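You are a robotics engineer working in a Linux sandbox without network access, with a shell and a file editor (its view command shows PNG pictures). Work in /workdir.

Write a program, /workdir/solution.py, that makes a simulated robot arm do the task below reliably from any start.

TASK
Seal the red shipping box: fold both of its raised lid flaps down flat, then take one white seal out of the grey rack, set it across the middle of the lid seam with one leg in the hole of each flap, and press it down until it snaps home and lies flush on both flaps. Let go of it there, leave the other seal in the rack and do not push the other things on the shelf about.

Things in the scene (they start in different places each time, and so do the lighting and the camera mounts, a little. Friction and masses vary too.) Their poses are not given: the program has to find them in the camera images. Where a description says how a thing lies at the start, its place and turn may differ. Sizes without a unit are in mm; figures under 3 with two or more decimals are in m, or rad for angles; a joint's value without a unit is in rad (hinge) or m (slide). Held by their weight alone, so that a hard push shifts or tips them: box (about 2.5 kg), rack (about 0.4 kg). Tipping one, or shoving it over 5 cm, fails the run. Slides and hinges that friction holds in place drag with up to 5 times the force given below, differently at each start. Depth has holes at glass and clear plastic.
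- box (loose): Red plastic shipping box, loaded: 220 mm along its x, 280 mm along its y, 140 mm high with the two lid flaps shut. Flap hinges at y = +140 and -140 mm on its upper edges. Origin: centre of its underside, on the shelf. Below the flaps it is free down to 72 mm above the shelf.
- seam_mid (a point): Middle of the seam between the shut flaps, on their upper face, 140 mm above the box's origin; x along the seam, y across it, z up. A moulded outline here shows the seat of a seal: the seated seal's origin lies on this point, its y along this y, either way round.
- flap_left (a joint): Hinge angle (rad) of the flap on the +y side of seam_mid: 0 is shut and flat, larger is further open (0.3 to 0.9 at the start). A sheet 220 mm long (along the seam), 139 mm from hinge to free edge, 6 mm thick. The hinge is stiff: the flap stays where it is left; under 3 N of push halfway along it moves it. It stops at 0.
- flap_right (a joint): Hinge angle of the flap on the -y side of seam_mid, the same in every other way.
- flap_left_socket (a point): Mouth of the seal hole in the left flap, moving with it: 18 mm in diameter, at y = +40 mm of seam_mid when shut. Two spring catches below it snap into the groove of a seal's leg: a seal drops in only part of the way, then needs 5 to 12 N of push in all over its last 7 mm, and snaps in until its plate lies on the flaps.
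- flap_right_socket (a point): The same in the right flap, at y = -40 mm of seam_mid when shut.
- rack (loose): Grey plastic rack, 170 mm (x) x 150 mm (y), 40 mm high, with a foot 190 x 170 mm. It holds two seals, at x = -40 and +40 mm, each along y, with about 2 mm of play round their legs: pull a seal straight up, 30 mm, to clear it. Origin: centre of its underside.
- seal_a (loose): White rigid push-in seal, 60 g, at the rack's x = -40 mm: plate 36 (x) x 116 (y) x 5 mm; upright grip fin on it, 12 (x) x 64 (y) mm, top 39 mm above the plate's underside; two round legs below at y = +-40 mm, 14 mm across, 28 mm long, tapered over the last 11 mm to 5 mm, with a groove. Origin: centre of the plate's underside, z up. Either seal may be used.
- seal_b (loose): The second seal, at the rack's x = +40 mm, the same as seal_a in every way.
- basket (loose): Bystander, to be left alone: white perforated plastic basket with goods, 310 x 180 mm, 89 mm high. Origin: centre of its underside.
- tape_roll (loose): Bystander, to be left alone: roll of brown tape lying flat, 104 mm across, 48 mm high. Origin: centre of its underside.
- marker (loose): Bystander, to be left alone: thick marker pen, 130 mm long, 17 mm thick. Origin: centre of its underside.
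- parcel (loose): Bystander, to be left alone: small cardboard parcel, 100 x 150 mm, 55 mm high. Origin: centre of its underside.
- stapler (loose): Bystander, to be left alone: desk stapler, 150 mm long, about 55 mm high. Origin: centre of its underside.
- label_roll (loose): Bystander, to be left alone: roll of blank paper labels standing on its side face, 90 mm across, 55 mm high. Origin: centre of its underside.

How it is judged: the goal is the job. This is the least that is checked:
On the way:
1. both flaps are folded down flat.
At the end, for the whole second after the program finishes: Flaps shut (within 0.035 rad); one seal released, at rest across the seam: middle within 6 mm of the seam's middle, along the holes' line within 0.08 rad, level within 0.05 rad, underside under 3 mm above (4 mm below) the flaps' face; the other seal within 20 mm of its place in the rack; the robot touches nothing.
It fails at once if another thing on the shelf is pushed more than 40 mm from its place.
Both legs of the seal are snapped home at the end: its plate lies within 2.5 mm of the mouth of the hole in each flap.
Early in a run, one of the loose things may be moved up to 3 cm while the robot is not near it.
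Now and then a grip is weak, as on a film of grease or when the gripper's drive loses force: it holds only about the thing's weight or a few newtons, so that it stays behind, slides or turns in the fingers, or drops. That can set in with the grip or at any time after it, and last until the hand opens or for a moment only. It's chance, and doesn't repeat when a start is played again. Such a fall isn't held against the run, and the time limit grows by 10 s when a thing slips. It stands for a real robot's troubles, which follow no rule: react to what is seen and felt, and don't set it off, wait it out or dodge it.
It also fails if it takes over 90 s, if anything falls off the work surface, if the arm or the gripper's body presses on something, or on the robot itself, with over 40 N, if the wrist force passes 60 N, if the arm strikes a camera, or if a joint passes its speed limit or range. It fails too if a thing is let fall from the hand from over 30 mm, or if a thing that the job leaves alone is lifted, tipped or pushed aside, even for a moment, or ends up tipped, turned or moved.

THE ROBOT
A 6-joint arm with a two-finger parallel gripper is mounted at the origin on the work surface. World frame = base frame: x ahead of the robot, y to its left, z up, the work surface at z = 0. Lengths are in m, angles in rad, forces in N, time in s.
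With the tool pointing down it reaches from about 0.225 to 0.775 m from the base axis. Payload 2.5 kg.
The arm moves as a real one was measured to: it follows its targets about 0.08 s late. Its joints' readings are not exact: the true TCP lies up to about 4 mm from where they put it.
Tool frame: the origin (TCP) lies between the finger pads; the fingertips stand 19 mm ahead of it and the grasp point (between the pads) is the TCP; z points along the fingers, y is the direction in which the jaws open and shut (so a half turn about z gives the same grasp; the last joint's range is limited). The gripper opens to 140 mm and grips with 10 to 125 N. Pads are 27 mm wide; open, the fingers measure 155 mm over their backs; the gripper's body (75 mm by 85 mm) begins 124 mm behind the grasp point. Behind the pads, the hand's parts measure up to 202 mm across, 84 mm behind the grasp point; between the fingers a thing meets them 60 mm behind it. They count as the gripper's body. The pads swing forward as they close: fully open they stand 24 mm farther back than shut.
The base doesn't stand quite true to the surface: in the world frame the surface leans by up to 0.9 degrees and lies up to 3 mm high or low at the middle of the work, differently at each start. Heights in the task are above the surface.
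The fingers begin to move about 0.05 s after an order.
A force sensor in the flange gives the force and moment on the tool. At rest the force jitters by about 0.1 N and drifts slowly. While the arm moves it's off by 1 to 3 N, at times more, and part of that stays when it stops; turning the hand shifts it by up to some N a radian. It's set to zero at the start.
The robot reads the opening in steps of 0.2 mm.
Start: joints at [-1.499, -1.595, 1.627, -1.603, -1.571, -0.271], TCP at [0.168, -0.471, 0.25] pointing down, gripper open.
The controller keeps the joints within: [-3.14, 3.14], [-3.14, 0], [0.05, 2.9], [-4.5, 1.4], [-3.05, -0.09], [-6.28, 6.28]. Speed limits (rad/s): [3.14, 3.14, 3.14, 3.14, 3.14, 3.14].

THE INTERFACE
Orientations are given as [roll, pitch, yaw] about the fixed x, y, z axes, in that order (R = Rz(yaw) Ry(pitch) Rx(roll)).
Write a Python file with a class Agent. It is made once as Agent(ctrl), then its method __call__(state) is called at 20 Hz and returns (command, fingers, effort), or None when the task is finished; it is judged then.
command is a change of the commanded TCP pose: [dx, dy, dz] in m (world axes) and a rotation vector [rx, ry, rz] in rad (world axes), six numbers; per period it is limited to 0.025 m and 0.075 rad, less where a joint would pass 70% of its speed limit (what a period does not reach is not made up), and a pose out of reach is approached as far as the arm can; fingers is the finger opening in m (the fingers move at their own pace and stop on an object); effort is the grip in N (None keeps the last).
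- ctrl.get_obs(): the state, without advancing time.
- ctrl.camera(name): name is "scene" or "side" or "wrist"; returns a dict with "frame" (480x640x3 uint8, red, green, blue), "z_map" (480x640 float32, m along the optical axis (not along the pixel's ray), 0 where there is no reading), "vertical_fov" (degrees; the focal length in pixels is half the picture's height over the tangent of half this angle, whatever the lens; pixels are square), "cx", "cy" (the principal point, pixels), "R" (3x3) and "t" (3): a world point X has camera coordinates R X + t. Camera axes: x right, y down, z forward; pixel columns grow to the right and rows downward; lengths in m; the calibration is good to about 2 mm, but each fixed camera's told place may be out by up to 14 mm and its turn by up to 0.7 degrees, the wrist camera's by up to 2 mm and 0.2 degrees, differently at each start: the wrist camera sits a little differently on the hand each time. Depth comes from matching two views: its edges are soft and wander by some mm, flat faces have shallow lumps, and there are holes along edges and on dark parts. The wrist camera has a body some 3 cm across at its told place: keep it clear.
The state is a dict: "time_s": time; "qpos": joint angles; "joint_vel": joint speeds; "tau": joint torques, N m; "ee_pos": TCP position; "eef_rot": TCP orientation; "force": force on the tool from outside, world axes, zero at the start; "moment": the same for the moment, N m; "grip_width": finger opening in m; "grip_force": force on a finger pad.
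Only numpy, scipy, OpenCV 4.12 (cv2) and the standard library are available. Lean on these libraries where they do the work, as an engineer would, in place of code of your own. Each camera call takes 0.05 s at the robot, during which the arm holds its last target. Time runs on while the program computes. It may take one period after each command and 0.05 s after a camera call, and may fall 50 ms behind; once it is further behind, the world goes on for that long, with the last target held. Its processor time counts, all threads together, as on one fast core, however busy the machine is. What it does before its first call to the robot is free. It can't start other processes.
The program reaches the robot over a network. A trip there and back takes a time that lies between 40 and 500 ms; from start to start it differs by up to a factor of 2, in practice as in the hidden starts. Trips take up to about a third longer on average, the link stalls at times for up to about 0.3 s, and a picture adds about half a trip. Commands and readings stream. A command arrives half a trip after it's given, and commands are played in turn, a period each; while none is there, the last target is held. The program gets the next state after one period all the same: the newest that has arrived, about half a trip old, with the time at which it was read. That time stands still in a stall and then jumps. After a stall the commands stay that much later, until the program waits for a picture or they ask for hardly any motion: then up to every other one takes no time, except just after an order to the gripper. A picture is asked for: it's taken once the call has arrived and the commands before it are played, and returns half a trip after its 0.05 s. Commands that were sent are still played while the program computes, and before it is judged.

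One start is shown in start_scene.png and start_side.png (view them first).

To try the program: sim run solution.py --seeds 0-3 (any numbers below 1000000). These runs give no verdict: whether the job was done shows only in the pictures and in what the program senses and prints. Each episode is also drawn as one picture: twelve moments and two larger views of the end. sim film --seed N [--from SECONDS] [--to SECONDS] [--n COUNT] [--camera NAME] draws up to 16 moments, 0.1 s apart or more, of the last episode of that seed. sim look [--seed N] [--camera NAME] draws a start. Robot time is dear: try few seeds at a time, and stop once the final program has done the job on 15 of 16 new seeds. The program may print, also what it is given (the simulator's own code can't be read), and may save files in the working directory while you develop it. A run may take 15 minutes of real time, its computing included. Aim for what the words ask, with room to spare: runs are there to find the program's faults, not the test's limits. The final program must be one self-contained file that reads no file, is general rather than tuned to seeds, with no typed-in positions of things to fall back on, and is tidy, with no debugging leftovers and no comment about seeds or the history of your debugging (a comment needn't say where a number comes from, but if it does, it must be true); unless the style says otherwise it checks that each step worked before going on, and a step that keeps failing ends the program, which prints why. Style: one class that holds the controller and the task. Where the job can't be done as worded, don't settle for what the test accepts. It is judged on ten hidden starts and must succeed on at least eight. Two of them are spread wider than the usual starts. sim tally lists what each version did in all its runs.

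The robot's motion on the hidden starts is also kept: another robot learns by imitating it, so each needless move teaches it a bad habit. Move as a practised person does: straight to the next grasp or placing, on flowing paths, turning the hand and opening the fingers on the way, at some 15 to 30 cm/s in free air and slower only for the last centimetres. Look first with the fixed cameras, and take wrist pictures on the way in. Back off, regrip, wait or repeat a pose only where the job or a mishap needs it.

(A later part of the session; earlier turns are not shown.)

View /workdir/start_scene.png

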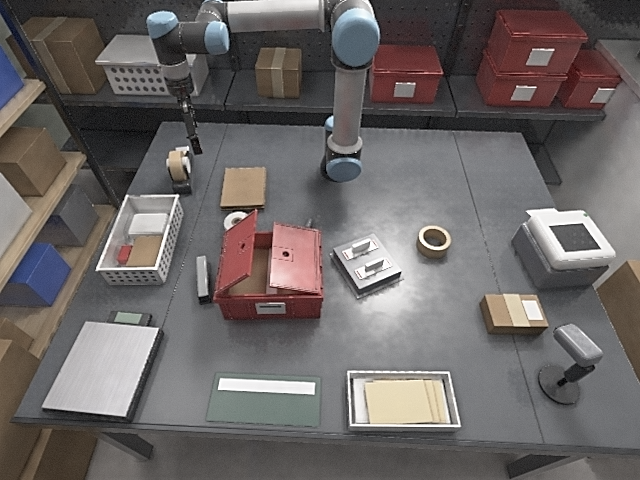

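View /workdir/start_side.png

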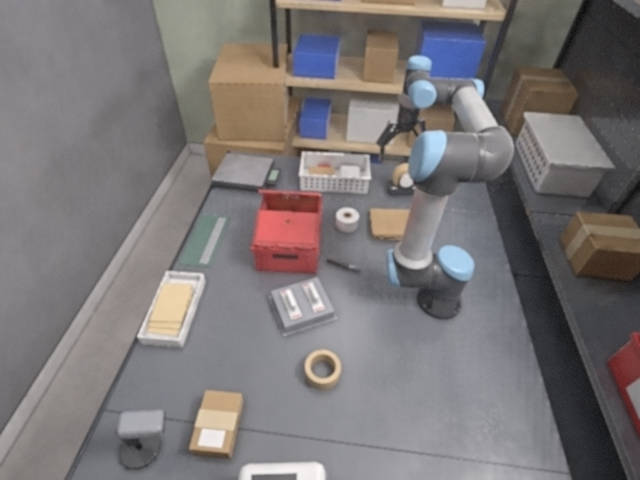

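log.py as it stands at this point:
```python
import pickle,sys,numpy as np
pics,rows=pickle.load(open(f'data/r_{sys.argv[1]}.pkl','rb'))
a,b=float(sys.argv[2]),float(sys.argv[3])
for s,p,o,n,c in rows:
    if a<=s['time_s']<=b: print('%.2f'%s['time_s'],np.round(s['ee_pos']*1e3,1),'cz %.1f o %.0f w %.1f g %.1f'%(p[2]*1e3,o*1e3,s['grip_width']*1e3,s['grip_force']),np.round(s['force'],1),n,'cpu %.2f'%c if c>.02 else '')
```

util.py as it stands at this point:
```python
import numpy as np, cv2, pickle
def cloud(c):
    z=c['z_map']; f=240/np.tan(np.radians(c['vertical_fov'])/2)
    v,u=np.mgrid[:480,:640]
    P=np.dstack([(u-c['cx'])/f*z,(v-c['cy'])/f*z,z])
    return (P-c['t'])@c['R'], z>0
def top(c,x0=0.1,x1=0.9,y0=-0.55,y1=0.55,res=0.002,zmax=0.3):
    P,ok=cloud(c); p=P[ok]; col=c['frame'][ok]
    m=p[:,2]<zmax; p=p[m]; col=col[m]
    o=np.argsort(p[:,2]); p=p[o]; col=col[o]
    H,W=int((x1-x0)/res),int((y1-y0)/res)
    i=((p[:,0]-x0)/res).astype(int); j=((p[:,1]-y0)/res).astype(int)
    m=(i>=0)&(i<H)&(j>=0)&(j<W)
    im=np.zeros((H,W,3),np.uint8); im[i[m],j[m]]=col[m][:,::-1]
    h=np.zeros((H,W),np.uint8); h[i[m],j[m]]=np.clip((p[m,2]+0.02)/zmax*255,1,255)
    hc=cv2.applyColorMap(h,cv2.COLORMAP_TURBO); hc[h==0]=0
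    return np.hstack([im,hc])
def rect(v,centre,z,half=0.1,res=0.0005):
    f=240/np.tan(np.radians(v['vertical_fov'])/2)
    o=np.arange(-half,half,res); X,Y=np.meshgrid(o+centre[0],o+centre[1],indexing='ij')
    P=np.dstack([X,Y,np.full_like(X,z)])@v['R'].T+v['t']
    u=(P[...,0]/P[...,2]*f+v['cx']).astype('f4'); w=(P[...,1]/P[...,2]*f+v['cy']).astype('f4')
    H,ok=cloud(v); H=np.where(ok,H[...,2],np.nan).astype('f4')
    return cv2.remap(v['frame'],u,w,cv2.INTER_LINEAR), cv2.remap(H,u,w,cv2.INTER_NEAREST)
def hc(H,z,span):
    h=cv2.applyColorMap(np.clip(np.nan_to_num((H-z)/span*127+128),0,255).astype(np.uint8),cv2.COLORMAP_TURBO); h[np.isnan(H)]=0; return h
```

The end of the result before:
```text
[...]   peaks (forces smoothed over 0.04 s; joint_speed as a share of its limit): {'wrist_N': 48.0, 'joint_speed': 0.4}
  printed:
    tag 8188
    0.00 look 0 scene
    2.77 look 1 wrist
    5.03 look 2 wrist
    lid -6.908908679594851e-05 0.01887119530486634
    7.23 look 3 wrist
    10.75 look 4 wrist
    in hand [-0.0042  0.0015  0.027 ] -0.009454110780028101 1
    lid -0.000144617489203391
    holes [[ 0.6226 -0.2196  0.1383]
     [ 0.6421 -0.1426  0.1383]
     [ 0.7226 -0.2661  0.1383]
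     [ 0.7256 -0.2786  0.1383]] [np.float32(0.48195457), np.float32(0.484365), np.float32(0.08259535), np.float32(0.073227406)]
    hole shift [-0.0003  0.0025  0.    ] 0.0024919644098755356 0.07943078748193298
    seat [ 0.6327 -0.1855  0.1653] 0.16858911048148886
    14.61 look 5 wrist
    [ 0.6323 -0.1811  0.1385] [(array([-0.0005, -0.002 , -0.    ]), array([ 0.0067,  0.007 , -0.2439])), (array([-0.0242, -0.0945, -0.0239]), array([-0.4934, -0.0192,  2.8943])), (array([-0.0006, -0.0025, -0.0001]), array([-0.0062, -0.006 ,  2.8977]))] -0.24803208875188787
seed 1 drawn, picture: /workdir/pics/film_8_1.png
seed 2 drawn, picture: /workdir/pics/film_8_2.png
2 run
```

```bash
cd /workdir; python log.py 8188 0 20 | awk '/cpu|press|set_f|lid/'; python -c "
from util import *
r=[]
for t in ('4496','8188'):
    pics,_=pickle.load(open(f'data/r_{t}.pkl','rb')); r.append(np.hstack([p['frame'][...,::-1] for p in pics[3:]]))
cv2.imwrite('m.png',np.vstack(r))"
```

View /workdir/m.png

```text
0.00 [ 168.1 -470.9  250.2] cz 250.6 o 140 w 140.1 g 0.0 [0. 0. 0.] fold_flaps/glide cpu 0.59
0.52 [ 168.1 -470.9  250.2] cz 251.3 o 140 w 140.1 g 0.0 [-0.1 -0.2 -0.1] fold_flaps/glide 
0.57 [ 168.1 -470.9  250.2] cz 252.6 o 140 w 140.1 g 0.0 [-0.  -0.3  0. ] fold_flaps/glide 
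0.62 [ 168.2 -470.8  250.2] cz 254.4 o 140 w 140.1 g 0.0 [-0.5 -0.1 -0.3] fold_flaps/glide 
0.67 [ 169.  -470.3  250.5] cz 256.7 o 140 w 140.1 g 0.0 [-0.2  0.2 -0.4] fold_flaps/glide 
0.72 [ 170.5 -469.3  250.9] cz 259.4 o 140 w 140.1 g 0.0 [-0.6 -0.6 -0.2] fold_flaps/glide 
0.76 [ 172.8 -467.8  251.7] cz 262.6 o 140 w 140.1 g 0.0 [-1.  -1.3 -0.5] fold_flaps/glide 
0.82 [ 178.  -464.4  253.3] cz 265.9 o 140 w 140.1 g 0.0 [-0.8 -0.9  0.6] fold_flaps/glide 
0.87 [ 184.3 -460.4  255.3] cz 269.0 o 140 w 140.1 g 0.0 [-0.8 -1.6 -0.3] fold_flaps/glide 
0.92 [ 192.2 -455.3  257.8] cz 272.1 o 140 w 140.1 g 0.0 [-1.  -2.  -0.4] fold_flaps/glide 
0.97 [ 201.7 -449.1  260.7] cz 275.1 o 140 w 140.1 g 0.0 [-1.3 -0.7  1.6] fold_flaps/glide 
1.02 [ 212.4 -442.3  263.9] cz 277.9 o 140 w 140.1 g 0.0 [ 0.2 -0.6  0.9] fold_flaps/glide 
1.07 [ 223.7 -435.   267.2] cz 280.6 o 140 w 140.1 g 0.0 [-0.3 -1.   0.9] fold_flaps/glide 
1.12 [ 235.1 -427.6  270.4] cz 283.2 o 140 w 140.1 g 0.0 [ 0.5 -0.4  0.8] fold_flaps/glide 
1.17 [ 246.5 -420.2  273.4] cz 285.7 o 140 w 140.1 g 0.0 [-0.6 -0.6  0.4] fold_flaps/glide 
1.21 [ 256.  -414.1  275.8] cz 288.1 o 140 w 140.1 g 0.0 [-1.5 -0.4  0.1] fold_flaps/glide 
1.27 [ 269.3 -405.4  279.1] cz 290.3 o 140 w 140.1 g 0.0 [-1.3 -0.5 -0.3] fold_flaps/glide 
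1.32 [ 280.8 -398.   281.8] cz 292.4 o 140 w 140.1 g 0.0 [-0.7 -1.5 -0.5] fold_flaps/glide 
1.37 [ 292.3 -390.5  284.3] cz 294.4 o 140 w 140.1 g 0.0 [-0.2 -0.5 -1.7] fold_flaps/glide 
1.42 [ 303.8 -383.   286.7] cz 296.3 o 140 w 140.1 g 0.0 [ 1.2 -1.  -2.9] fold_flaps/glide 
1.47 [ 315.3 -375.6  289. ] cz 298.0 o 140 w 140.1 g 0.0 [ 0.7  0.5 -1.4] fold_flaps/glide 
1.52 [ 326.8 -368.1  291.2] cz 299.7 o 140 w 140.1 g 0.0 [ 1.4  1.  -0.7] fold_flaps/glide 
1.57 [ 338.4 -360.6  293.3] cz 301.2 o 140 w 140.1 g 0.0 [-0.7  1.1  0.1] fold_flaps/glide 
1.61 [ 348.  -354.4  294.9] cz 302.5 o 140 w 140.1 g 0.0 [ 0.9  0.4 -0. ] fold_flaps/glide 
1.67 [ 361.5 -345.6  297.1] cz 303.8 o 140 w 140.1 g 0.0 [-1.2  0.8 -0.7] fold_flaps/glide 
1.72 [ 373.1 -338.1  298.8] cz 304.9 o 140 w 140.1 g 0.0 [ 0.4  0.1 -1.5] fold_flaps/glide 
1.77 [ 384.7 -330.5  300.4] cz 305.9 o 140 w 140.1 g 0.0 [ 0.6 -0.1 -1. ] fold_flaps/glide 
1.82 [ 396.3 -323.   301.8] cz 306.8 o 140 w 140.1 g 0.0 [ 0.8  1.6 -1.4] fold_flaps/glide 
1.87 [ 407.9 -315.5  303.1] cz 307.5 o 140 w 140.1 g 0.0 [ 0.5  0.  -0.1] fold_flaps/glide 
1.92 [ 419.5 -307.9  304.3] cz 308.2 o 140 w 140.1 g 0.0 [-0.9  0.4  1.5] fold_flaps/glide 
1.97 [ 431.2 -300.4  305.4] cz 308.7 o 140 w 140.1 g 0.0 [0.3 1.6 0.5] fold_flaps/glide 
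2.01 [ 440.9 -294.1  306.2] cz 309.0 o 140 w 140.1 g 0.0 [-1.7  1.6 -1. ] fold_flaps/glide 
2.07 [ 454.5 -285.3  307.2] cz 309.3 o 140 w 140.1 g 0.0 [ 0.9  0.3 -1. ] fold_flaps/glide 
2.12 [ 466.1 -277.7  307.9] cz 309.4 o 140 w 140.1 g 0.0 [ 0.   1.6 -0.7] fold_flaps/glide 
2.17 [ 477.8 -270.1  308.4] cz 309.3 o 140 w 140.1 g 0.0 [-0.3  1.2  0.2] fold_flaps/glide 
2.22 [ 489.5 -262.5  308.9] cz 309.2 o 140 w 140.1 g 0.0 [-0.   2.  -0.6] fold_flaps/glide 
2.27 [ 501.1 -255.   309.2] cz 308.9 o 140 w 140.1 g 0.0 [ 1.1  0.8 -0.2] fold_flaps/glide 
2.32 [ 512.8 -247.4  309.4] cz 308.5 o 140 w 140.1 g 0.0 [ 0.4  1.3 -0.2] fold_flaps/glide 
2.37 [ 524.5 -239.8  309.4] cz 308.0 o 140 w 140.1 g 0.0 [-0.5  2.   0.2] fold_flaps/glide 
2.42 [ 536.2 -232.2  309.3] cz 307.4 o 140 w 140.1 g 0.0 [-1.4  2.   0.3] fold_flaps/glide 
2.47 [ 547.8 -224.7  309.1] cz 306.8 o 140 w 140.1 g 0.0 [-0.2  0.9 -0.7] fold_flaps/glide 
2.52 [ 559.5 -217.1  308.8] cz 306.2 o 140 w 140.1 g 0.0 [-0.   1.3  0.4] fold_flaps/glide 
2.57 [ 571.1 -209.5  308.4] cz 305.8 o 140 w 140.1 g 0.0 [0.2 1.3 0.9] fold_flaps/glide 
2.62 [ 582.2 -202.3  307.8] cz 305.5 o 140 w 140.1 g 0.0 [0.6 2.3 0.3] fold_flaps/glide 
2.67 [ 592.1 -195.8  307.1] cz 305.3 o 140 w 140.1 g 0.0 [-0.6  2.3 -0.6] fold_flaps/glide 
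2.72 [ 600.5 -190.3  306.5] cz 305.2 o 140 w 140.1 g 0.0 [ 0.8  2.6 -0.7] fold_flaps/glide 
4.12 [ 632.5 -183.8  175.6] cz 160.8 o 50 w 52.2 g 1.1 [-1.1  1.1  2.4] fold_flaps/press 
4.17 [ 632.5 -183.6  169.3] cz 160.8 o 50 w 50.8 g 1.1 [-1.2  2.6  1.9] fold_flaps/press 
4.22 [ 632.5 -183.5  164.7] cz 160.8 o 50 w 50.4 g 1.0 [0.6 3.1 1.5] fold_flaps/press 
4.28 [ 632.5 -183.4  162. ] cz 159.8 o 50 w 50.1 g 1.0 [1.1 2.7 1.5] fold_flaps/press 
4.32 [ 632.6 -183.4  161.1] cz 158.8 o 50 w 50.1 g 1.0 [0.8 3.  1.9] fold_flaps/press 
4.38 [ 632.6 -183.4  160.8] cz 157.8 o 50 w 50.1 g 1.0 [0.4 3.2 2.4] fold_flaps/press 
4.42 [ 632.6 -183.4  160.8] cz 157.8 o 50 w 50.1 g 1.0 [-0.2  3.   3. ] fold_flaps/press 
4.47 [ 632.6 -183.4  160.4] cz 157.4 o 50 w 50.1 g 1.0 [-0.1  3.5  3. ] fold_flaps/press 
4.53 [ 632.7 -183.5  159.5] cz 156.5 o 50 w 50.1 g 1.0 [-0.2  3.3  2.9] fold_flaps/press 
4.58 [ 632.7 -183.4  158.6] cz 155.6 o 50 w 50.1 g 1.0 [0.7 3.8 2.9] fold_flaps/press 
4.62 [ 632.7 -183.4  158.1] cz 155.1 o 50 w 50.1 g 1.0 [0.6 3.1 2.6] fold_flaps/press 
4.67 [ 632.7 -183.4  157.7] cz 154.7 o 50 w 50.1 g 1.0 [0.1 3.  3.2] fold_flaps/press 
4.72 [ 632.7 -183.5  157.1] cz 154.1 o 50 w 50.1 g 1.0 [0.5 3.  3. ] fold_flaps/press 
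4.78 [ 632.7 -183.5  156.3] cz 153.3 o 50 w 50.1 g 1.0 [1.3 2.9 2.1] fold_flaps/press 
4.83 [ 632.7 -183.4  155.6] cz 152.6 o 50 w 50.1 g 1.0 [0.9 3.4 2. ] fold_flaps/press 
4.88 [ 632.7 -183.4  155.1] cz 152.1 o 50 w 50.1 g 3.6 [-0.4  3.   7.3] fold_flaps/press 
4.92 [ 632.7 -183.5  155. ] cz 153.6 o 50 w 50.1 g 6.0 [-3.3  3.9 12.4] fold_flaps/press 
4.97 [ 632.8 -183.5  154.8] cz 155.0 o 50 w 50.1 g 9.8 [-6.3  4.9 19.7] fold_flaps/press 
5.03 [ 632.8 -183.5  154.6] cz 156.0 o 50 w 50.1 g 12.9 [-8.6  6.  25.9] approach_rack/glide 
5.28 [ 632.7 -183.5  155.3] cz 158.9 o 50 w 50.1 g 1.2 [-0.2  2.5  2.8] approach_rack/glide 
5.33 [ 632.7 -183.5  155.3] cz 163.6 o 50 w 50.1 g 1.3 [0.1 2.5 2.9] approach_rack/glide 
5.38 [ 632.7 -183.5  155.3] cz 170.0 o 50 w 50.1 g 0.9 [0.2 2.3 1.6] approach_rack/glide 
5.43 [ 632.5 -183.5  155.7] cz 177.2 o 50 w 49.9 g 0.0 [ 0.2  2.  -0.3] approach_rack/glide 
5.48 [ 632.4 -183.3  157.4] cz 184.2 o 50 w 49.9 g 0.0 [-0.3  1.9 -1.3] approach_rack/glide 
5.53 [ 632.3 -182.9  160.3] cz 190.5 o 50 w 49.9 g 0.0 [-1.2  1.3 -1.4] approach_rack/glide 
5.58 [ 632.  -181.1  166.4] cz 195.5 o 50 w 49.9 g 0.0 [-1.3  1.5 -0.5] approach_rack/glide 
5.63 [ 631.6 -177.5  172.9] cz 199.2 o 50 w 49.9 g 0.0 [-0.1 -0.  -0.4] approach_rack/glide 
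5.68 [ 630.8 -171.4  180. ] cz 201.9 o 50 w 49.9 g 0.0 [ 1.2 -1.  -0.6] approach_rack/glide 
5.73 [ 629.6 -162.3  186.6] cz 203.9 o 50 w 49.9 g 0.0 [ 1.  -1.4  0.7] approach_rack/glide 
5.78 [ 628.1 -150.9  192.4] cz 205.3 o 50 w 49.9 g 0.0 [0.2 0.8 1.6] approach_rack/glide 
5.83 [ 626.3 -138.1  196.9] cz 206.3 o 50 w 49.9 g 0.0 [0.7 1.5 0.7] approach_rack/glide 
5.88 [ 624.5 -124.8  200.3] cz 206.9 o 50 w 49.9 g 0.0 [ 1.  -0.9  0.5] approach_rack/glide 
5.92 [ 622.9 -113.6  202.4] cz 207.2 o 50 w 49.9 g 0.0 [-0.7 -0.9  0.9] approach_rack/glide 
5.98 [620.7 -97.8 204.5] cz 207.2 o 50 w 49.9 g 0.0 [ 0.6  0.7 -0.2] approach_rack/glide 
6.03 [618.8 -84.1 205.8] cz 207.1 o 50 w 49.9 g 0.0 [-0.9  1.6  1.6] approach_rack/glide 
6.08 [616.8 -70.5 206.6] cz 206.7 o 50 w 49.9 g 0.0 [-0.8  0.7  0.4] approach_rack/glide 
6.13 [614.9 -56.8 207. ] cz 206.1 o 50 w 49.9 g 0.0 [ 0.   0.  -0.1] approach_rack/glide 
6.18 [612.9 -43.1 207.2] cz 205.4 o 50 w 49.9 g 0.0 [-0.1  1.8 -0. ] approach_rack/glide 
6.23 [611.  -29.5 207.2] cz 204.5 o 50 w 49.9 g 0.0 [0.4 0.1 0. ] approach_rack/glide 
6.28 [609.1 -15.8 206.9] cz 203.6 o 50 w 49.9 g 0.0 [ 0.  -0.3 -0.2] approach_rack/glide 
6.33 [607.1  -2.1 206.4] cz 202.5 o 50 w 49.9 g 0.0 [ 0.5  1.  -0.6] approach_rack/glide 
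6.38 [605.2  11.5 205.8] cz 201.3 o 50 w 49.9 g 0.0 [-0.2  0.6 -1.1] approach_rack/glide 
6.43 [603.3  25.1 205.1] cz 200.0 o 50 w 49.9 g 0.0 [ 0.7 -0.  -0.4] approach_rack/glide 
6.48 [601.4  38.8 204.1] cz 198.6 o 50 w 49.9 g 0.0 [0.8 1.1 0.8] approach_rack/glide 
6.53 [599.4  52.4 203.1] cz 197.1 o 50 w 49.9 g 0.0 [ 3.  -0.8  0.2] approach_rack/glide 
6.58 [597.5  66.  202. ] cz 195.6 o 50 w 49.9 g 0.0 [ 1.1 -0.7 -0.8] approach_rack/glide 
6.62 [595.9  77.4 201. ] cz 193.9 o 50 w 49.9 g 0.0 [-0.3 -1.4  0.1] approach_rack/glide 
6.68 [593.7  93.2 199.4] cz 192.3 o 50 w 49.9 g 0.0 [-0.  -0.1 -1.8] approach_rack/glide 
6.73 [591.8 106.8 198. ] cz 190.5 o 50 w 49.9 g 0.0 [ 2.  -0.  -0.9] approach_rack/glide 
6.78 [589.8 120.4 196.5] cz 188.7 o 50 w 49.9 g 0.0 [ 1.  -0.3 -0.8] approach_rack/glide 
6.83 [587.9 134.  194.9] cz 186.8 o 50 w 49.9 g 0.0 [ 1.1 -0.7  0.5] approach_rack/glide 
6.88 [586.  147.5 193.2] cz 185.1 o 50 w 49.9 g 0.0 [ 1.2 -1.   1.4] approach_rack/glide 
6.93 [584.1 161.1 191.5] cz 183.6 o 50 w 49.9 g 0.0 [ 0.3 -0.4  1.4] approach_rack/glide 
6.98 [582.2 174.7 189.7] cz 182.3 o 50 w 49.9 g 0.0 [ 0.8 -1.5  1. ] approach_rack/glide 
7.03 [580.3 188.1 187.9] cz 181.3 o 50 w 49.9 g 0.0 [-0.4  0.6  0.1] approach_rack/glide 
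7.08 [578.4 201.  186.1] cz 180.6 o 50 w 49.9 g 0.0 [-0.5  0.4  0.4] approach_rack/glide 
7.13 [576.8 212.4 184.5] cz 180.3 o 50 w 49.9 g 0.0 [1.3 0.5 0.2] approach_rack/glide 
7.18 [575.4 222.1 183.1] cz 180.0 o 50 w 49.9 g 0.0 [-0.6  0.1  0.3] approach_rack/glide 
7.23 [574.2 229.8 181.9] cz 179.1 o 50 w 49.9 g 0.0 [-0.9 -0.1  0.1] pick/glide cpu 0.05
7.50 [572.4 242.6 180. ] cz 176.5 o 50 w 49.9 g 0.0 [-0.4 -0.8 -0.1] pick/glide 
7.55 [572.5 242.6 180. ] cz 172.1 o 50 w 49.9 g 0.0 [-0.4 -0.8 -0. ] pick/glide 
7.60 [572.5 242.5 179.9] cz 165.9 o 50 w 49.9 g 0.0 [-0.5 -0.7  0.3] pick/glide 
7.65 [572.7 242.3 179.3] cz 158.0 o 50 w 49.9 g 0.0 [-0.8 -1.   0.6] pick/glide 
7.70 [573.1 241.9 177.3] cz 148.8 o 50 w 49.9 g 0.0 [-0.3 -0.4  0.4] pick/glide 
7.75 [573.7 241.2 173.7] cz 139.4 o 50 w 49.9 g 0.0 [-0.4 -0.6  0.4] pick/glide 
7.80 [574.5 240.2 168.3] cz 130.0 o 50 w 49.9 g 0.0 [-1.1 -0.5  1.4] pick/glide 
7.85 [575.5 238.9 161.1] cz 120.6 o 50 w 49.9 g 0.0 [-1.6 -1.6  0.7] pick/glide 
7.90 [576.5 237.4 152.5] cz 111.2 o 50 w 49.9 g 0.0 [-2.  -2.1  0.4] pick/glide 
7.95 [577.5 235.9 143.2] cz 101.7 o 50 w 49.9 g 0.0 [-1.5 -1.5  0.3] pick/glide 
8.00 [578.4 234.5 133.8] cz 92.3 o 50 w 49.9 g 0.0 [-0.2 -1.   1. ] pick/glide 
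8.05 [579.3 233.3 124.4] cz 84.2 o 50 w 49.9 g 0.0 [-0.3 -0.1  1.1] pick/glide 
8.10 [579.9 232.3 115.3] cz 77.9 o 50 w 49.9 g 0.0 [ 0.3 -1.6  1.4] pick/glide 
8.15 [580.6 231.5 106.7] cz 73.3 o 50 w 49.9 g 0.0 [-0.1 -2.   1. ] pick/glide 
8.20 [581.1 230.8  97.7] cz 70.6 o 50 w 49.9 g 0.0 [-0.  -1.2  0.1] pick/glide 
8.25 [581.3 230.3  89. ] cz 69.7 o 50 w 49.9 g 0.0 [-0.4 -0.4 -0.6] pick/glide 
8.30 [581.4 230.   81.6] cz 69.7 o 0 w 49.9 g 0.0 [-0.6 -0.1 -1. ] pick/set_fingers 
8.35 [581.4 229.8  76.1] cz 69.7 o 0 w 49.9 g 0.0 [-0.4 -0.6 -0.7] pick/set_fingers 
8.40 [581.4 229.8  72.3] cz 69.7 o 0 w 49.9 g 0.0 [ 0.1 -0.8 -1. ] pick/set_fingers 
8.45 [581.5 229.8  70.3] cz 69.7 o 0 w 49.9 g 0.0 [ 0.6 -1.5 -1. ] pick/set_fingers 
8.50 [581.5 229.8  69.6] cz 69.7 o 0 w 42.1 g 0.0 [ 0.3 -1.3 -0.5] pick/set_fingers 
8.55 [581.6 229.8  69.6] cz 69.7 o 0 w 29.7 g 0.0 [ 0.1 -1.2 -0.2] pick/set_fingers 
8.60 [581.6 229.8  69.6] cz 69.7 o 0 w 17.2 g 0.0 [-0.  -1.4 -0. ] pick/set_fingers 
8.65 [581.9 229.9  70. ] cz 70.8 o 0 w 10.1 g 51.0 [ 0.6 -1.2  0.2] carry/glide 
8.70 [581.8 229.9  69.9] cz 73.6 o 0 w 10.1 g 51.3 [-0.2 -1.4  2. ] carry/glide 
8.75 [581.8 229.9  69.9] cz 78.5 o 0 w 10.1 g 51.3 [-0.5 -1.3  1.6] carry/glide 
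8.80 [581.8 229.9  69.9] cz 85.4 o 0 w 10.1 g 51.1 [ 0.1 -1.4 -0.3] carry/glide 
8.85 [581.6 229.8  70.4] cz 94.2 o 0 w 10.1 g 51.0 [-0.3 -1.1 -1.3] carry/glide 
8.90 [581.4 229.8  72.2] cz 104.9 o 0 w 10.1 g 51.0 [ 0.2 -0.8 -2.2] carry/glide 
8.95 [581.4 229.8  75.9] cz 117.7 o 0 w 10.1 g 51.0 [-0.9 -0.8 -2.9] carry/glide 
9.00 [581.4 229.8  81.5] cz 131.5 o 0 w 10.1 g 51.0 [-1.5 -1.  -2. ] carry/glide 
9.05 [581.4 229.8  89.2] cz 145.4 o 0 w 10.1 g 51.0 [-0.5 -1.5 -1.7] carry/glide 
9.10 [581.4 229.8  98.8] cz 159.2 o 0 w 10.1 g 51.0 [-0.7 -1.2 -1.9] carry/glide 
9.15 [581.5 229.8 110.4] cz 173.1 o 0 w 10.1 g 51.0 [ 0.5 -2.3 -2.6] carry/glide 
9.20 [581.6 229.8 123.5] cz 186.9 o 0 w 10.1 g 51.0 [ 0.2 -0.2 -3.2] carry/glide 
9.24 [581.7 229.8 135. ] cz 200.7 o 0 w 10.1 g 51.0 [ 0.2 -0.3 -2.1] carry/glide 
9.30 [581.8 229.9 151.2] cz 212.1 o 0 w 10.1 g 51.0 [-0.1 -1.4 -1. ] carry/glide 
9.35 [581.8 229.9 165.1] cz 220.0 o 0 w 10.1 g 51.0 [ 0.4 -0.4  0.4] carry/glide 
9.40 [581.8 229.8 179. ] cz 225.5 o 0 w 10.1 g 51.0 [-0.5 -0.1 -0.2] carry/glide 
9.45 [581.9 229.  192.7] cz 229.6 o 0 w 10.1 g 51.0 [-0.3  1.8  0.3] carry/glide 
9.50 [582.1 224.6 205.2] cz 232.8 o 0 w 10.1 g 51.0 [-0.8  0.9 -0.1] carry/glide 
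9.55 [582.5 215.9 215.1] cz 235.3 o 0 w 10.1 g 51.0 [0.2 1.  0.2] carry/glide 
9.60 [582.9 204.5 222.2] cz 237.2 o 0 w 10.1 g 51.0 [-0.  -1.6 -0.4] carry/glide 
9.65 [583.3 191.7 227.2] cz 238.8 o 0 w 10.1 g 51.0 [ 0.7 -1.9  0.6] carry/glide 
9.70 [583.8 178.3 231. ] cz 240.0 o 0 w 10.1 g 51.0 [ 0.4 -1.8  0.2] carry/glide 
9.75 [584.2 164.8 233.8] cz 241.0 o 0 w 10.1 g 51.0 [-0.1 -1.5 -0.5] carry/glide 
9.80 [584.7 151.1 236. ] cz 241.7 o 0 w 10.1 g 51.0 [-0.6 -1.8 -1. ] carry/glide 
9.85 [585.2 137.3 237.9] cz 242.2 o 0 w 10.1 g 51.0 [-0.4 -0.8 -1. ] carry/glide 
9.90 [585.7 123.6 239.3] cz 242.6 o 0 w 10.1 g 51.0 [-0.6 -1.5 -0.7] carry/glide 
9.95 [586.2 109.8 240.4] cz 242.8 o 0 w 10.1 g 51.0 [-0.7 -1.4 -0.7] carry/glide 
9.99 [586.6  98.3 241.1] cz 242.9 o 0 w 10.1 g 51.0 [-1.4 -0.2  0.6] carry/glide 
10.05 [587.2  82.1 241.9] cz 242.9 o 0 w 10.1 g 51.0 [-0.3 -0.7  0.5] carry/glide 
10.09 [587.6  70.6 242.3] cz 242.7 o 0 w 10.1 g 51.0 [ 0.4 -1.7 -0.1] carry/glide 
10.15 [588.2  54.5 242.7] cz 242.5 o 0 w 10.1 g 51.0 [-1.4 -1.  -1.2] carry/glide 
10.20 [588.7  40.6 242.8] cz 242.1 o 0 w 10.1 g 51.0 [-1.4 -1.8 -0.4] carry/glide 
10.24 [589.1  29.1 242.8] cz 241.7 o 0 w 10.1 g 51.0 [-1.6 -2.5 -0.6] carry/glide 
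10.30 [589.7  13.  242.7] cz 241.2 o 0 w 10.1 g 51.0 [ 0.4 -1.6 -1.5] carry/glide 
10.35 [590.2  -0.9 242.5] cz 240.6 o 0 w 10.1 g 51.0 [-0.9 -1.2 -1.1] carry/glide 
10.40 [590.7 -14.7 242.3] cz 240.0 o 0 w 10.1 g 51.0 [-1.5 -0.9 -0.9] carry/glide 
10.45 [591.2 -28.5 241.9] cz 239.5 o 0 w 10.1 g 51.0 [-1.1 -0.7 -0.7] carry/glide 
10.50 [591.7 -42.4 241.4] cz 239.0 o 0 w 10.1 g 51.0 [-1.1 -0.7 -0.1] carry/glide 
10.55 [592.2 -56.1 240.9] cz 238.7 o 0 w 10.1 g 51.0 [-0.3 -1.  -1.2] carry/glide 
10.60 [592.7 -69.2 240.3] cz 238.4 o 0 w 10.1 g 51.0 [-0.9 -1.9 -0.8] carry/glide 
10.65 [593.1 -80.9 239.7] cz 238.3 o 0 w 10.1 g 51.0 [ 0.3 -1.5 -1.4] carry/glide 
10.70 [593.4 -90.8 239.2] cz 238.2 o 0 w 10.1 g 51.0 [ 0.2 -0.8 -0.8] carry/glide 
10.75 [593.7 -98.7 238.8] cz 238.1 o 0 w 10.1 g 51.0 [-0.2 -2.5 -1.1] insert/glide cpu 0.24
11.11 [ 594.1 -111.9  238.1] cz 238.0 o 0 w 9.7 g 55.8 [-0.5 -1.4 -0.7] insert/glide 
11.16 [ 594.1 -111.8  238.1] cz 237.7 o 0 w 9.7 g 55.8 [-0.6 -1.4 -0.8] insert/glide 
11.21 [ 594.2 -111.9  238.1] cz 237.2 o 0 w 9.7 g 55.8 [-0.5 -1.4 -0.6] insert/glide 
11.26 [ 594.5 -112.4  238.1] cz 236.3 o 0 w 9.7 g 55.8 [-0.8 -0.4 -0.6] insert/glide 
11.31 [ 595.4 -114.1  238.1] cz 234.8 o 0 w 9.7 g 55.8 [-1.5 -0.5 -0.1] insert/glide 
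11.36 [ 597.2 -117.4  237.9] cz 232.7 o 0 w 9.7 g 55.8 [-1.9 -0.5 -1.1] insert/glide 
11.41 [ 599.9 -122.5  237.6] cz 229.9 o 0 w 9.7 g 55.8 [-1.1 -0.2  0.4] insert/glide 
11.46 [ 603.4 -129.2  236.9] cz 226.0 o 0 w 9.7 g 55.8 [-1.3  0.2  0. ] insert/glide 
11.51 [ 607.6 -137.2  235.8] cz 220.6 o 0 w 9.7 g 55.8 [-0.9 -0.4 -0.5] insert/glide 
11.56 [ 612.1 -145.8  234. ] cz 213.7 o 0 w 9.7 g 55.8 [-0.6 -1.  -0.3] insert/glide 
11.61 [ 616.5 -154.3  231.5] cz 206.8 o 0 w 9.7 g 55.8 [-1.1 -0.6 -0.6] insert/glide 
11.66 [ 620.8 -162.5  228.1] cz 201.2 o 0 w 9.7 g 55.8 [-0.6 -1.1 -0.1] insert/glide 
11.71 [ 624.8 -170.3  223.5] cz 197.3 o 0 w 9.7 g 55.8 [-0.4 -1.3  0.7] insert/glide 
11.76 [ 628.3 -176.9  217.5] cz 195.3 o 0 w 9.7 g 55.8 [ 0.8 -1.4  0.6] insert/glide 
11.81 [ 630.5 -181.5  210.6] cz 195.3 o 0 w 9.7 g 55.8 [ 0.2 -2.8 -0. ] insert/press 
11.86 [ 631.7 -184.1  204.4] cz 195.3 o 0 w 9.7 g 55.8 [-0.3 -2.2 -1.4] insert/press 
11.91 [ 632.2 -185.2  199.4] cz 194.8 o 0 w 9.7 g 55.8 [-0.3 -1.5 -1.3] insert/press 
11.95 [ 632.4 -185.4  196.7] cz 193.8 o 0 w 9.7 g 55.8 [-0.4 -1.4 -0.5] insert/press 
12.01 [ 632.5 -185.5  195.2] cz 192.8 o 0 w 9.7 g 55.8 [-0.5 -1.3 -0.6] insert/press 
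12.06 [ 632.6 -185.5  195. ] cz 191.8 o 0 w 9.7 g 55.8 [-0.5 -1.4 -0.6] insert/press 
12.11 [ 632.7 -185.5  194.8] cz 190.8 o 0 w 9.7 g 55.8 [-0.5 -1.1 -0.4] insert/press 
12.16 [ 632.7 -185.5  194.2] cz 189.8 o 0 w 9.7 g 55.8 [-0.6 -0.9 -0.5] insert/press 
12.21 [ 632.7 -185.5  193.3] cz 188.8 o 0 w 9.7 g 55.8 [-0.1 -1.5 -0.7] insert/press 
12.26 [ 632.7 -185.5  192.3] cz 187.8 o 0 w 9.7 g 55.8 [-0.5 -1.5 -0.6] insert/press 
12.30 [ 632.7 -185.5  191.5] cz 186.9 o 0 w 9.7 g 55.8 [-0.4 -1.1 -0.3] insert/press 
12.36 [ 632.7 -185.5  190.3] cz 185.9 o 0 w 9.7 g 55.8 [-0.4 -0.9 -0.3] insert/press 
12.41 [ 632.7 -185.5  189.3] cz 184.9 o 0 w 9.7 g 55.9 [-0.7 -0.8 -0.1] insert/press 
12.46 [ 632.7 -185.4  188.3] cz 183.9 o 0 w 9.7 g 55.9 [ 0.  -0.5  0.7] insert/press 
12.51 [ 632.8 -185.3  187.4] cz 182.9 o 0 w 9.7 g 56.1 [0.1 0.4 1.6] insert/press 
12.56 [ 632.9 -185.2  186.6] cz 182.0 o 0 w 9.7 g 56.2 [-0.1  2.   2.8] insert/press 
12.61 [ 633.  -185.   185.7] cz 181.1 o 0 w 9.7 g 56.4 [-0.2  2.7  3.8] insert/press 
12.66 [ 633.  -184.9  184.9] cz 180.3 o 0 w 9.7 g 56.8 [-0.8  3.4  7.9] insert/press 
12.71 [ 633.  -184.9  183.9] cz 179.3 o 0 w 9.7 g 56.1 [0.4 3.2 2.2] insert/press 
12.76 [ 632.9 -184.8  182.7] cz 178.3 o 0 w 9.7 g 56.1 [0.3 2.9 1.5] insert/press 
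12.81 [ 632.9 -184.8  181.7] cz 177.3 o 0 w 9.7 g 56.1 [-0.   3.3  1.7] insert/press 
12.86 [ 632.9 -184.8  180.8] cz 176.3 o 0 w 9.7 g 56.1 [-0.1  3.3  1.6] insert/press 
12.91 [ 632.9 -184.8  179.9] cz 175.3 o 0 w 9.7 g 56.1 [-0.2  2.3  0.7] insert/press 
12.95 [ 632.9 -184.9  179.1] cz 174.5 o 0 w 9.7 g 56.4 [0.1 2.7 4.5] insert/press 
13.01 [ 633.1 -184.9  178.4] cz 173.8 o 0 w 9.7 g 57.1 [-1.7  4.2  9.9] insert/press 
13.06 [ 633.1 -184.9  177.5] cz 172.9 o 0 w 9.7 g 56.3 [0.9 5.4 3. ] insert/press 
13.11 [ 633.1 -184.6  176.4] cz 171.9 o 0 w 9.7 g 56.9 [-0.5  5.4  8.8] insert/press 
13.16 [ 633.1 -184.6  175.7] cz 171.2 o 0 w 9.7 g 57.1 [-1.8  5.9 11. ] insert/press 
13.21 [ 633.2 -184.6  175.2] cz 170.6 o 0 w 9.7 g 57.3 [-2.4  6.2 12.5] insert/press 
13.26 [ 633.2 -184.6  174.5] cz 169.9 o 0 w 9.7 g 57.5 [-2.9  7.3 14.6] insert/press 
13.31 [ 633.3 -184.6  173.7] cz 169.1 o 0 w 9.7 g 57.5 [-2.8  7.2 14. ] insert/press 
13.36 [ 633.3 -184.5  172.8] cz 168.3 o 0 w 9.7 g 57.3 [-1.8  6.7 11.9] insert/press 
13.41 [ 633.2 -184.5  172. ] cz 167.4 o 0 w 9.7 g 57.2 [-1.8  6.1 10.5] insert/press 
13.46 [ 633.2 -184.5  171.2] cz 166.6 o 0 w 9.7 g 56.8 [-1.3  5.7  7.8] insert/press 
13.51 [ 633.1 -184.5  170.2] cz 165.6 o 0 w 9.7 g 56.2 [-0.3  5.8  2.9] insert/press 
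13.56 [ 633.1 -184.3  169. ] cz 164.6 o 0 w 9.7 g 56.9 [1.5 9.1 7.3] insert/press 
13.61 [ 633.2 -184.3  168.7] cz 164.2 o 0 w 9.7 g 57.9 [-4.5  9.9 18.3] insert/press 
13.66 [ 633.3 -184.3  168.6] cz 166.4 o 0 w 9.7 g 58.8 [-7.3 11.5 26.6] insert/press 
13.71 [ 633.3 -184.3  168.4] cz 168.6 o 0 w 9.7 g 59.7 [-11.4  12.8  35.9] insert/press 
13.76 [ 633.4 -184.4  168.3] cz 168.6 o 50 w 9.7 g 60.6 [-14.5  14.1  44. ] release/set_fingers 
13.81 [ 633.4 -184.4  168.3] cz 168.6 o 50 w 9.7 g 60.4 [-14.5  14.1  42.4] release/set_fingers 
13.86 [ 633.2 -184.3  168.7] cz 168.6 o 50 w 9.7 g 58.2 [-6.4 10.  20.1] release/set_fingers 
13.91 [ 633.1 -184.3  169. ] cz 168.6 o 50 w 9.7 g 56.3 [0.5 7.5 2.7] release/set_fingers 
13.96 [ 632.9 -184.7  168.9] cz 168.6 o 50 w 17.5 g 0.0 [-0.9 -1.1 -0.1] release/set_fingers 
14.01 [ 632.8 -185.3  168.8] cz 169.6 o 50 w 29.9 g 0.0 [-1.1 -1.3 -0.4] release/glide 
14.05 [ 632.8 -185.5  168.7] cz 172.5 o 50 w 40.5 g 0.0 [-0.5 -0.8 -0.2] release/glide 
14.11 [ 632.7 -185.5  168.6] cz 177.3 o 50 w 49.7 g 0.0 [-0.4 -0.7 -0.3] release/glide 
14.16 [ 632.7 -185.5  168.6] cz 184.1 o 50 w 49.9 g 0.0 [-0.5 -0.9 -0.5] release/glide 
14.21 [ 632.6 -185.5  169.2] cz 192.9 o 50 w 49.9 g 0.0 [-1.  -0.8 -1.3] release/glide 
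14.26 [ 632.5 -185.5  171. ] cz 203.6 o 50 w 49.9 g 0.0 [-0.7 -0.9 -1.6] release/glide 
14.31 [ 632.5 -185.4  174.7] cz 214.3 o 50 w 49.9 g 0.0 [-0.  -0.1 -1.9] release/glide 
14.36 [ 632.5 -185.4  180.4] cz 223.0 o 50 w 49.9 g 0.0 [-0.6 -1.7 -1.4] release/glide 
14.41 [ 632.5 -185.5  188. ] cz 229.8 o 50 w 49.9 g 0.0 [-0.2 -1.5 -1.5] release/glide 
14.46 [ 632.6 -185.5  197.5] cz 234.7 o 50 w 49.9 g 0.0 [-0.8 -0.7 -1.5] release/glide 
14.51 [ 632.7 -185.5  208. ] cz 237.6 o 50 w 49.9 g 0.0 [-0.9 -1.5 -0.4] release/glide 
14.56 [ 632.9 -185.6  217.8] cz 238.6 o 50 w 49.9 g 0.0 [-1.2 -0.2  0.5] release/glide 
14.61 [ 632.9 -185.6  225.8] cz 238.6 o 50 w 49.9 g 0.0 [-0.5 -0.7  0.9]  cpu 0.04
```

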